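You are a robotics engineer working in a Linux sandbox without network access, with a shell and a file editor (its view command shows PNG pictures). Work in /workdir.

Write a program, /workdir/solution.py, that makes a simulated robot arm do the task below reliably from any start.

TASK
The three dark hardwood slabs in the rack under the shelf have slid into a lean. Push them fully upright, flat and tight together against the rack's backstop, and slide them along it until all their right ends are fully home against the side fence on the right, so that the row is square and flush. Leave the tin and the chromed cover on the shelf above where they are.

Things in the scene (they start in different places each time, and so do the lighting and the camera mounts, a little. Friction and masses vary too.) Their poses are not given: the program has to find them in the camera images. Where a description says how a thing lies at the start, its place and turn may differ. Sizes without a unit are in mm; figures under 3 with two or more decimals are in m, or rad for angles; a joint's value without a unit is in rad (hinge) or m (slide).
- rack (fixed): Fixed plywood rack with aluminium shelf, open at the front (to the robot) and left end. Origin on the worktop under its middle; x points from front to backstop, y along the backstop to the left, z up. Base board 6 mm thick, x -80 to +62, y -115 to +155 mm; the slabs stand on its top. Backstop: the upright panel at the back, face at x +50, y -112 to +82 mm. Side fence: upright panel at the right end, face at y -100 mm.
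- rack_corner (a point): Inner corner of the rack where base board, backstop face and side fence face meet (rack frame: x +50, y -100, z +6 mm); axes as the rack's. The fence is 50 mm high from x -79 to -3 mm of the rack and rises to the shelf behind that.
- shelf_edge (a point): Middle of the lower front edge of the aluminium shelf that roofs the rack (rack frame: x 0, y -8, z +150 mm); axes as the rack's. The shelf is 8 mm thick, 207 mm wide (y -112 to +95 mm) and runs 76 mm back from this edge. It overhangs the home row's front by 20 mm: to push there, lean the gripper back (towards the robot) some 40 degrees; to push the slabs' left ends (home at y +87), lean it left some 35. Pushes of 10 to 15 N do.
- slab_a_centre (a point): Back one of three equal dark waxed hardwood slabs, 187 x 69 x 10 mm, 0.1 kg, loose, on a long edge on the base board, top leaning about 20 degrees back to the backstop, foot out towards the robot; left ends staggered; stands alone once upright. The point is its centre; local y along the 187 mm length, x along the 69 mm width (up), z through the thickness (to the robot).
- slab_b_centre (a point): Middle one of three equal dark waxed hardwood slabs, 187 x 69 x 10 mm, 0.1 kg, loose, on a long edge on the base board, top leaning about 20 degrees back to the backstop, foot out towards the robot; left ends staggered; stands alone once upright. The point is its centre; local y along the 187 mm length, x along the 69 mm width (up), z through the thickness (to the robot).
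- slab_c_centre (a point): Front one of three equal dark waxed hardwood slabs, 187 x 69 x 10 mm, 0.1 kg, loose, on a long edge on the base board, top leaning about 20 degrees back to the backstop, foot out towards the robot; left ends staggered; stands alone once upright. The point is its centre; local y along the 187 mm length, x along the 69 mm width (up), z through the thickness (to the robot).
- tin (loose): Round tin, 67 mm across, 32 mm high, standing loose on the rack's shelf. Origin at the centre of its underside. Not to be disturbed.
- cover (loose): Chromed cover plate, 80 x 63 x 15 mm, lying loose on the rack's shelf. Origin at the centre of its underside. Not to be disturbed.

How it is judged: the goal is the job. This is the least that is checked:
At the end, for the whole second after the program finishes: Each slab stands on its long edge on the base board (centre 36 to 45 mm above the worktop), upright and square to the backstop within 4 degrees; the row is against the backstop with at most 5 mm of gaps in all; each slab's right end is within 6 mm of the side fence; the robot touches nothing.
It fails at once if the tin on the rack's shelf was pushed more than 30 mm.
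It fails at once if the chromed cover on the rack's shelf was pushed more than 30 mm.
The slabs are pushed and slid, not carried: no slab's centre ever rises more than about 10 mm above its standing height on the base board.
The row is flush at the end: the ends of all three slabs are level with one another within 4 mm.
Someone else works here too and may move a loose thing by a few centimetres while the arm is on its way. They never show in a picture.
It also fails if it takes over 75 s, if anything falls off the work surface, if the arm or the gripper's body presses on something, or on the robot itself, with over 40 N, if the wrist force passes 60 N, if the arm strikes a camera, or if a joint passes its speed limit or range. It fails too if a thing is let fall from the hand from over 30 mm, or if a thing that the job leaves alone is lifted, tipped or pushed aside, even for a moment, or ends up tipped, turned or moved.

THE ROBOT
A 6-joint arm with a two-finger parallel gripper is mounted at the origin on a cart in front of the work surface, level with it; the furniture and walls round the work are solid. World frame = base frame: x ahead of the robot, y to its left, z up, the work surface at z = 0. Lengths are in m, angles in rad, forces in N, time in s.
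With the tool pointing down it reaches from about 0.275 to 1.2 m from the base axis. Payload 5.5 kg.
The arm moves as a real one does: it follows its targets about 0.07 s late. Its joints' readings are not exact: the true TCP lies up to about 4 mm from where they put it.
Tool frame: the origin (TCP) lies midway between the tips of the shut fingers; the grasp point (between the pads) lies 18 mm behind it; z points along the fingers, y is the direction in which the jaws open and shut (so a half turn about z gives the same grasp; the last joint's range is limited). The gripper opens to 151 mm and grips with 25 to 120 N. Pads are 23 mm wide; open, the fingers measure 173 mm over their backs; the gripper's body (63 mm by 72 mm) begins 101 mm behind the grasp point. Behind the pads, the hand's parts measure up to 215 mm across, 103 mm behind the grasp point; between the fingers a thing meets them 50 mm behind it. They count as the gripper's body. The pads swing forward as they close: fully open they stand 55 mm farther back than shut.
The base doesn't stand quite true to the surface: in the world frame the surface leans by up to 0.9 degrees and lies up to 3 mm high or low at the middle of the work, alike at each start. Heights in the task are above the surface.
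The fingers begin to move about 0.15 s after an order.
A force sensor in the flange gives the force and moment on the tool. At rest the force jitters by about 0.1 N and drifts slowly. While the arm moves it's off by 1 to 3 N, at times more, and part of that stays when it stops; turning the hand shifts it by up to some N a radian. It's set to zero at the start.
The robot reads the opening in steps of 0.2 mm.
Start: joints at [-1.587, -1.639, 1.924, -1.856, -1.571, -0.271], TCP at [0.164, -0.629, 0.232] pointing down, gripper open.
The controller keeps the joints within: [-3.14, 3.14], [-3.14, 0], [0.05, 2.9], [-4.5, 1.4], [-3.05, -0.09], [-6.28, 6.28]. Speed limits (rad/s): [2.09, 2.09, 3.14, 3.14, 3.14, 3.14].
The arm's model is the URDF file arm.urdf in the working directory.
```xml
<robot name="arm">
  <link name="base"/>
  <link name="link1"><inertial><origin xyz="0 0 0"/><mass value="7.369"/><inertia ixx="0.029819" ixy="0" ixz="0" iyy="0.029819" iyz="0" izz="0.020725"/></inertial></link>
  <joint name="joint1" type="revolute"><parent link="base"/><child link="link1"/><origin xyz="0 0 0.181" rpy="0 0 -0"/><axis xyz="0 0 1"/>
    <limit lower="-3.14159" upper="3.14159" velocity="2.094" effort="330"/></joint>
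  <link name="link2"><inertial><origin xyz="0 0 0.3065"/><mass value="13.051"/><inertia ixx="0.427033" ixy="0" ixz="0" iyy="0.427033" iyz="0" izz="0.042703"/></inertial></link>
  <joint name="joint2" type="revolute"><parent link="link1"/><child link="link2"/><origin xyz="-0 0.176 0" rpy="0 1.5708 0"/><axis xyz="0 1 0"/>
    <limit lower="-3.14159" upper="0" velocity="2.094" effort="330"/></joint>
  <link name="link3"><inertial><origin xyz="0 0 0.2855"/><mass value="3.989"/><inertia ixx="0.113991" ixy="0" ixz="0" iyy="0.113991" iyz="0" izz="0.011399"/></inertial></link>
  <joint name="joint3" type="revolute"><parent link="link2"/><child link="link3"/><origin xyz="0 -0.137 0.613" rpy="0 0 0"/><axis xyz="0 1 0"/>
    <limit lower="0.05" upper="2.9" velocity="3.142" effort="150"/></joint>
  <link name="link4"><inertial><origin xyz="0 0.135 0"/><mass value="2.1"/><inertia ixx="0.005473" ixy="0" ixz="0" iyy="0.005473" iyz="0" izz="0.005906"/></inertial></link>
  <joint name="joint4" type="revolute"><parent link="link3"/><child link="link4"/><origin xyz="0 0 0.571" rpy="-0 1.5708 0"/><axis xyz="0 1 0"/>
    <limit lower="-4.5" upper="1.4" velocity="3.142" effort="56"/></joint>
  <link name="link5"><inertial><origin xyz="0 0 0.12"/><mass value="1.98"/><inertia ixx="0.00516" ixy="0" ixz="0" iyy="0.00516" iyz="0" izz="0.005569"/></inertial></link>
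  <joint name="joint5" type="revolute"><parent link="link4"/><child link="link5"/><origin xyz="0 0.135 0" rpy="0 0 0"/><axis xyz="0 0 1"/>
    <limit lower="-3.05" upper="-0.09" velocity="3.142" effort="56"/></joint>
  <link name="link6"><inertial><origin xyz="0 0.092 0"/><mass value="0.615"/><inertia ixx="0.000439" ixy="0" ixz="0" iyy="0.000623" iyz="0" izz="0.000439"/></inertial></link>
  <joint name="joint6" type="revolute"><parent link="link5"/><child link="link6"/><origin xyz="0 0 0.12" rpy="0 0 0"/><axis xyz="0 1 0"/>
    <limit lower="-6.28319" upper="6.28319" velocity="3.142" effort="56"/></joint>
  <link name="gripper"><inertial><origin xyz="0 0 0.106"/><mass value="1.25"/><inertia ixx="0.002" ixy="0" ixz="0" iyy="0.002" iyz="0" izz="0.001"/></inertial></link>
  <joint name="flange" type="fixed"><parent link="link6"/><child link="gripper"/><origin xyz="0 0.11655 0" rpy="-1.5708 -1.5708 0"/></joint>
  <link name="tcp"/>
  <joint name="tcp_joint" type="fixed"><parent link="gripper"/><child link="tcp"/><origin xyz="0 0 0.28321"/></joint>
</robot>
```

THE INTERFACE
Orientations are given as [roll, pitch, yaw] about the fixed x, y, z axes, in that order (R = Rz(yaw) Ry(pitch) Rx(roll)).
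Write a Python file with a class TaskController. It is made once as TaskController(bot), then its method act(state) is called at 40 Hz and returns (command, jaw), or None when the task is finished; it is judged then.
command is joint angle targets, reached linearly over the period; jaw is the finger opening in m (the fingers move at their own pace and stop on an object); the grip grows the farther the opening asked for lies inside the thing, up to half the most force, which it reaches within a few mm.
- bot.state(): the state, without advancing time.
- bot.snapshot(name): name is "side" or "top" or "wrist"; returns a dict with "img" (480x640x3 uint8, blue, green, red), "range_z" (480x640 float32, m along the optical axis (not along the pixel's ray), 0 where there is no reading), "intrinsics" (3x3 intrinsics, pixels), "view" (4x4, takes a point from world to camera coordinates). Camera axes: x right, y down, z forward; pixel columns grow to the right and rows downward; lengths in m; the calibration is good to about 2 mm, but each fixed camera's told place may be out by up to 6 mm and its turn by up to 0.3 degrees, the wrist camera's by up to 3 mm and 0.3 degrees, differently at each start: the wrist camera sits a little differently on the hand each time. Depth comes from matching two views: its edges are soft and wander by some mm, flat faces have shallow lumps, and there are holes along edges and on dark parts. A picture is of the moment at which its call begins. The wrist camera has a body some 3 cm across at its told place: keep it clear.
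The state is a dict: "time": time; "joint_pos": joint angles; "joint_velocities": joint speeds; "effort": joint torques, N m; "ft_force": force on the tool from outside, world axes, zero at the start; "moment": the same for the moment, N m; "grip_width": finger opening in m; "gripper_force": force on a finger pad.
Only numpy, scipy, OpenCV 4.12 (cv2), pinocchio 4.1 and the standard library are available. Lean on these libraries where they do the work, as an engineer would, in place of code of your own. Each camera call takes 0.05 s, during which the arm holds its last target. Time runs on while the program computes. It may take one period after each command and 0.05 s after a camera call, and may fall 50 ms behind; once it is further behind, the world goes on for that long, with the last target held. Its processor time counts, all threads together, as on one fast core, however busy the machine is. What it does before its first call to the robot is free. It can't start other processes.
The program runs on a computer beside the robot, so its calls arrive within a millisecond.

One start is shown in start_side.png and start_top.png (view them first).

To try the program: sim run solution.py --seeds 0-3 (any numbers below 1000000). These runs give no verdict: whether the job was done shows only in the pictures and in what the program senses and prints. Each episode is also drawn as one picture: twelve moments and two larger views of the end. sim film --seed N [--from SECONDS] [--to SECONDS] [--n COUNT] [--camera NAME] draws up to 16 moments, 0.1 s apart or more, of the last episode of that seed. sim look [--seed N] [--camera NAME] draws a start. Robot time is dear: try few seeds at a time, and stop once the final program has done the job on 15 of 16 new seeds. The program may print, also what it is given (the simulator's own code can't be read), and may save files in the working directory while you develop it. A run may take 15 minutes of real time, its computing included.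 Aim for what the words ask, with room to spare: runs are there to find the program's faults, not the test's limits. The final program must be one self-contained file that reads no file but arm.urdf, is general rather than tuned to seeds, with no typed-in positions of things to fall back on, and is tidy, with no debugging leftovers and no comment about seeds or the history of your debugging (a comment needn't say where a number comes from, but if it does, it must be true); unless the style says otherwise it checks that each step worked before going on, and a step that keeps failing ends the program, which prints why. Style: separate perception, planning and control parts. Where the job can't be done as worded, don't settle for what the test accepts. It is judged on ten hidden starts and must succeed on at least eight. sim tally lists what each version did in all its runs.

View /workdir/start_side.png

View /workdir/start_top.png

```bash
cd /workdir; ls -la; sim --help; nproc; python3 -c "import matplotlib; print(matplotlib.__version__)"
```

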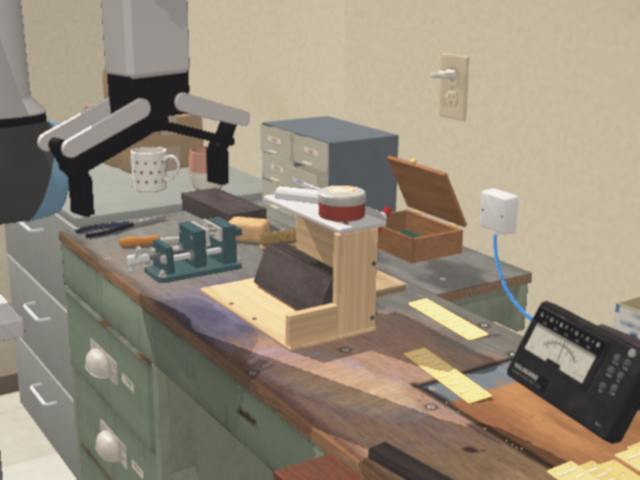

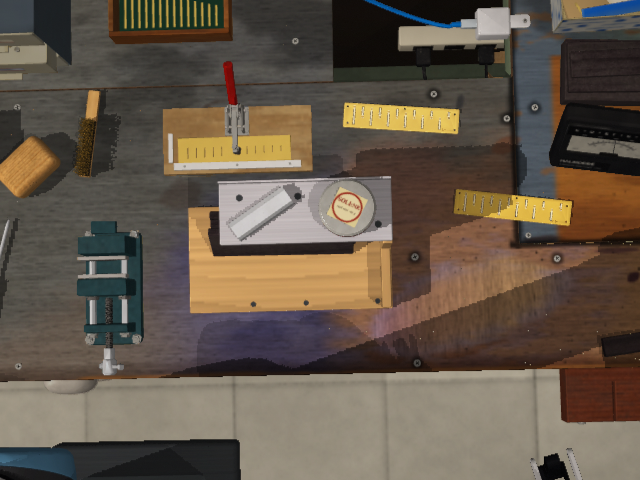

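```text
total 712
drwxr-xr-x  3 agent agent   4096 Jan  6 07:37 .
drwxr-xr-x 23 root  root    4096 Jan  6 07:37 ..
-rw-r--r--  1 agent agent   2863 Jan  1  1970 arm.urdf
drwxr-xr-x  2 agent agent   4096 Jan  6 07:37 pics
-rw-r--r--  1 agent agent 352789 Jan  1  1970 start_side.png
-rw-r--r--  1 agent agent 354217 Jan  1  1970 start_top.png
usage: sim [-h] {run,look,film,tally} ...

positional arguments:
  {run,look,film,tally}

options:
  -h, --help            show this help message and exit
4
Traceback (most recent call last):
  File "<string>", line 1, in <module>
    import matplotlib; print(matplotlib.__version__)
    ^^^^^^^^^^^^^^^^^
ModuleNotFoundError: No module named 'matplotlib'
```

```bash
cd /workdir; sim run --help; sim look --help; sim film --help; mkdir -p dev; cat > dev/grab.py <<'E'
import numpy as np, pickle, time, os
class TaskController:
    def __init__(s,bot):
        s.bot=bot
    def act(s,st):
        d={n:s.bot.snapshot(n) for n in ("side","top","wrist")}
        d['st']=st
        i=0
        while os.path.exists(f'/workdir/dev/g{i}.pkl'): i+=1
        pickle.dump(d,open(f'/workdir/dev/g{i}.pkl','wb'))
        np.set_printoptions(precision=4,suppress=True)
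        print(i,st)
        for n in ("side","top","wrist"): print(n,d[n]['intrinsics'],np.linalg.inv(d[n]['view']))
        return None
E
sim run dev/grab.py --seeds 0-3; ls dev pics
```

```text
usage: sim run [-h] [--seeds SEEDS] [--film] program

positional arguments:
  program

options:
  -h, --help     show this help message and exit
  --seeds SEEDS
  --film
usage: sim look [-h] [--seed SEED] [--camera CAMERA]

options:
  -h, --help       show this help message and exit
  --seed SEED
  --camera CAMERA
usage: sim film [-h] [--seed SEED] [--from START] [--to STOP] [--n N]
                [--camera CAMERA]

options:
  -h, --help       show this help message and exit
  --seed SEED
  --from START
  --to STOP
  --n N
  --camera CAMERA
seed 0: ran (1.45 s)
  peaks (forces smoothed over 0.04 s; joint_speed as a share of its limit): {'wrist_N': 0.03, 'joint_speed': 0.0}
  printed:
    0 {'time': 0.0, 'joint_pos': array([-1.587 , -1.6387,  1.9242, -1.8563, -1.5708, -0.271 ]), 'joint_velocities': array([ 0.0005, -0.0004, -0.0017, -0.0003, -0.0017, -0.0001]), 'effort': array([  0.8139, -40.769 , -47.1146,  -4.5162,   0.0424,   0.0061]), 'ft_force': array([0., 0., 0.]), 'moment': array([-0.    , -0.0005,  0.0003]), 'gripper_force': 0.0, 'grip_width': 0.15073199999999998}
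    side [[941.9348   0.     314.4879]
     [  0.     941.9348 235.6575]
     [  0.       0.       1.    ]] [[ 0.828  -0.1999  0.5238 -0.1974]
     [-0.5599 -0.2464  0.7911 -1.4435]
     [-0.0291 -0.9483 -0.3159  0.5305]
     [ 0.      0.      0.      1.    ]]
    top [[1079.2269    0.      330.3967]
     [   0.     1079.2269  237.6662]
     [   0.        0.        1.    ]] [[ 0.0028 -0.999   0.044   0.4489]
     [-1.     -0.0032 -0.009  -0.3647]
     [ 0.0092 -0.044  -0.999   1.4278]
     [ 0.      0.      0.      1.    ]]
    wrist [[478.429    0.     312.6812]
     [  0.     478.429  249.0565]
     [  0.       0.       1.    ]] [[-0.968  -0.2364 -0.0847  0.1941]
     [-0.2511  0.9094  0.3315 -0.7184]
     [-0.0013  0.3422 -0.9396  0.456 ]
     [ 0.      0.      0.      1.    ]]
seed 1: ran (1.45 s)
  peaks (forces smoothed over 0.04 s; joint_speed as a share of its limit): {'wrist_N': 0.03, 'joint_speed': 0.0}
  printed:
    3 {'time': 0.0, 'joint_pos': array([-1.587 , -1.6387,  1.9242, -1.8563, -1.5708, -0.271 ]), 'joint_velocities': array([-0.0003,  0.0002, -0.0015,  0.0001,  0.0008,  0.001 ]), 'effort': array([  0.8171, -40.7888, -47.1072,  -4.514 ,   0.059 ,   0.0141]), 'ft_force': array([0., 0., 0.]), 'moment': array([0.006 , 0.004 , 0.0023]), 'gripper_force': 0.0, 'grip_width': 0.15073199999999998}
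    side [[941.9348   0.     314.4879]
     [  0.     941.9348 235.6575]
     [  0.       0.       1.    ]] [[ 0.8334 -0.2052  0.5131 -0.1795]
     [-0.5524 -0.2813  0.7847 -1.4384]
     [-0.0166 -0.9374 -0.3478  0.5534]
     [ 0.      0.      0.      1.    ]]
    top [[1079.2269    0.      330.3967]
     [   0.     1079.2269  237.6662]
     [   0.        0.        1.    ]] [[-0.0192 -0.9996  0.0194  0.4486]
     [-0.9997  0.0189 -0.0143 -0.3754]
     [ 0.0139 -0.0197 -0.9997  1.4234]
     [ 0.      0.      0.      1.    ]]
    wrist [[478.429    0.     312.6812]
     [  0.     478.429  249.0565]
     [  0.       0.       1.    ]] [[-0.968  -0.2364 -0.0847  0.1941]
     [-0.2511  0.9094  0.3315 -0.7184]
     [-0.0013  0.3422 -0.9396  0.456 ]
     [ 0.      0.      0.      1.    ]]
seed 2: ran (1.45 s)
  peaks (forces smoothed over 0.04 s; joint_speed as a share of its limit): {'wrist_N': 0.03, 'joint_speed': 0.0}
  printed:
    2 {'time': 0.0, 'joint_pos': array([-1.587 , -1.6387,  1.9242, -1.8563, -1.5708, -0.271 ]), 'joint_velocities': array([-0.0005, -0.0006,  0.0005,  0.0007,  0.0002, -0.0011]), 'effort': array([  0.8139, -40.802 , -47.1152,  -4.5165,   0.0437,  -0.0107]), 'ft_force': array([0., 0., 0.]), 'moment': array([-0.0001,  0.0009,  0.0007]), 'gripper_force': 0.0, 'grip_width': 0.15073199999999998}
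    side [[941.9348   0.     314.4879]
     [  0.     941.9348 235.6575]
     [  0.       0.       1.    ]] [[ 0.8377 -0.1912  0.5115 -0.1745]
     [-0.5455 -0.2493  0.8002 -1.4435]
     [-0.0255 -0.9494 -0.3131  0.5485]
     [ 0.      0.      0.      1.    ]]
    top [[1079.2269    0.      330.3967]
     [   0.     1079.2269  237.6662]
     [   0.        0.        1.    ]] [[-0.0294 -0.9987  0.0416  0.4352]
     [-0.9996  0.0293 -0.0048 -0.3827]
     [ 0.0036 -0.0418 -0.9991  1.4525]
     [ 0.      0.      0.      1.    ]]
    wrist [[478.429    0.     312.6812]
     [  0.     478.429  249.0565]
     [  0.       0.       1.    ]] [[-0.968  -0.2364 -0.0847  0.1941]
     [-0.2511  0.9094  0.3315 -0.7184]
     [-0.0013  0.3422 -0.9396  0.456 ]
     [ 0.      0.      0.      1.    ]]
seed 3: ran (1.45 s)
  peaks (forces smoothed over 0.04 s; joint_speed as a share of its limit): {'wrist_N': 0.03, 'joint_speed': 0.0}
  printed:
    1 {'time': 0.0, 'joint_pos': array([-1.587 , -1.6387,  1.9242, -1.8563, -1.5708, -0.271 ]), 'joint_velocities': array([-0.0007,  0.0006, -0.0002,  0.0009, -0.0009, -0.0008]), 'effort': array([  0.8013, -40.8243, -47.1186,  -4.4996,   0.0508,  -0.002 ]), 'ft_force': array([0., 0., 0.]), 'moment': array([-0.0047,  0.0007,  0.0036]), 'gripper_force': 0.0, 'grip_width': 0.15073199999999998}
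    side [[941.9348   0.     314.4879]
     [  0.     941.9348 235.6575]
     [  0.       0.       1.    ]] [[ 0.8392 -0.1619  0.5192 -0.1976]
     [-0.5434 -0.2895  0.788  -1.4459]
     [ 0.0227 -0.9434 -0.3309  0.5455]
     [ 0.      0.      0.      1.    ]]
    top [[1079.2269    0.      330.3967]
     [   0.     1079.2269  237.6662]
     [   0.        0.        1.    ]] [[-0.0125 -0.9995  0.0273  0.4504]
     [-0.9999  0.0124 -0.0052 -0.3832]
     [ 0.0049 -0.0274 -0.9996  1.4472]
     [ 0.      0.      0.      1.    ]]
    wrist [[478.429    0.     312.6812]
     [  0.     478.429  249.0565]
     [  0.       0.       1.    ]] [[-0.968  -0.2364 -0.0847  0.1941]
     [-0.2511  0.9094  0.3315 -0.7184]
     [-0.0013  0.3422 -0.9396  0.456 ]
     [ 0.      0.      0.      1.    ]]
4 run
dev:
g0.pkl
g1.pkl
g2.pkl
g3.pkl
grab.py

pics:
```

```bash
cd /workdir; cat > dev/v.py <<'E'
import pickle,numpy as np,cv2
def cloud(s):
    K=s['intrinsics'];z=s['range_z'];v,u=np.mgrid[:480,:640]
    P=np.stack([(u-K[0,2])/K[0,0]*z,(v-K[1,2])/K[1,1]*z,z],-1)
    T=np.linalg.inv(s['view']);return P@T[:3,:3].T+T[:3,3]
if __name__=='__main__':
  rows=[]
  for i in range(4):
    d=pickle.load(open(f'dev/g{i}.pkl','rb'))
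    P=cloud(d['top']);h=cv2.applyColorMap(np.clip((P[...,2]+.02)/.22*255,0,255).astype('u1'),cv2.COLORMAP_TURBO);h[d['top']['range_z']==0]=0
    rows.append(np.hstack([d['top']['img'],h,d['side']['img']]))
    print(P[240,320],P[200,250])
  cv2.imwrite('dev/o.png',np.vstack(rows))
  cv2.imwrite('dev/w.png',d['wrist']['img'])
E
python3 dev/v.py; for s in 4 5; do sim look --seed $s; done
```

View /workdir/dev/o.png

View /workdir/dev/w.png

```text
[ 0.50167585 -0.36394302  0.1654843 ] [ 0.56163899 -0.27068001 -0.00339646]
[ 0.48223616 -0.37756767  0.18735808] [ 0.45041635 -0.38316612  1.4472021 ]
[ 0.48651287 -0.37642036  0.1637715 ] [ 0.54897564 -0.28351139  0.00994419]
[ 0.47062929 -0.38119522  0.15843994] [ 0.52628009 -0.29234784  0.02890314]
picture: /workdir/pics/look_1.png
picture: /workdir/pics/look_2.png
```

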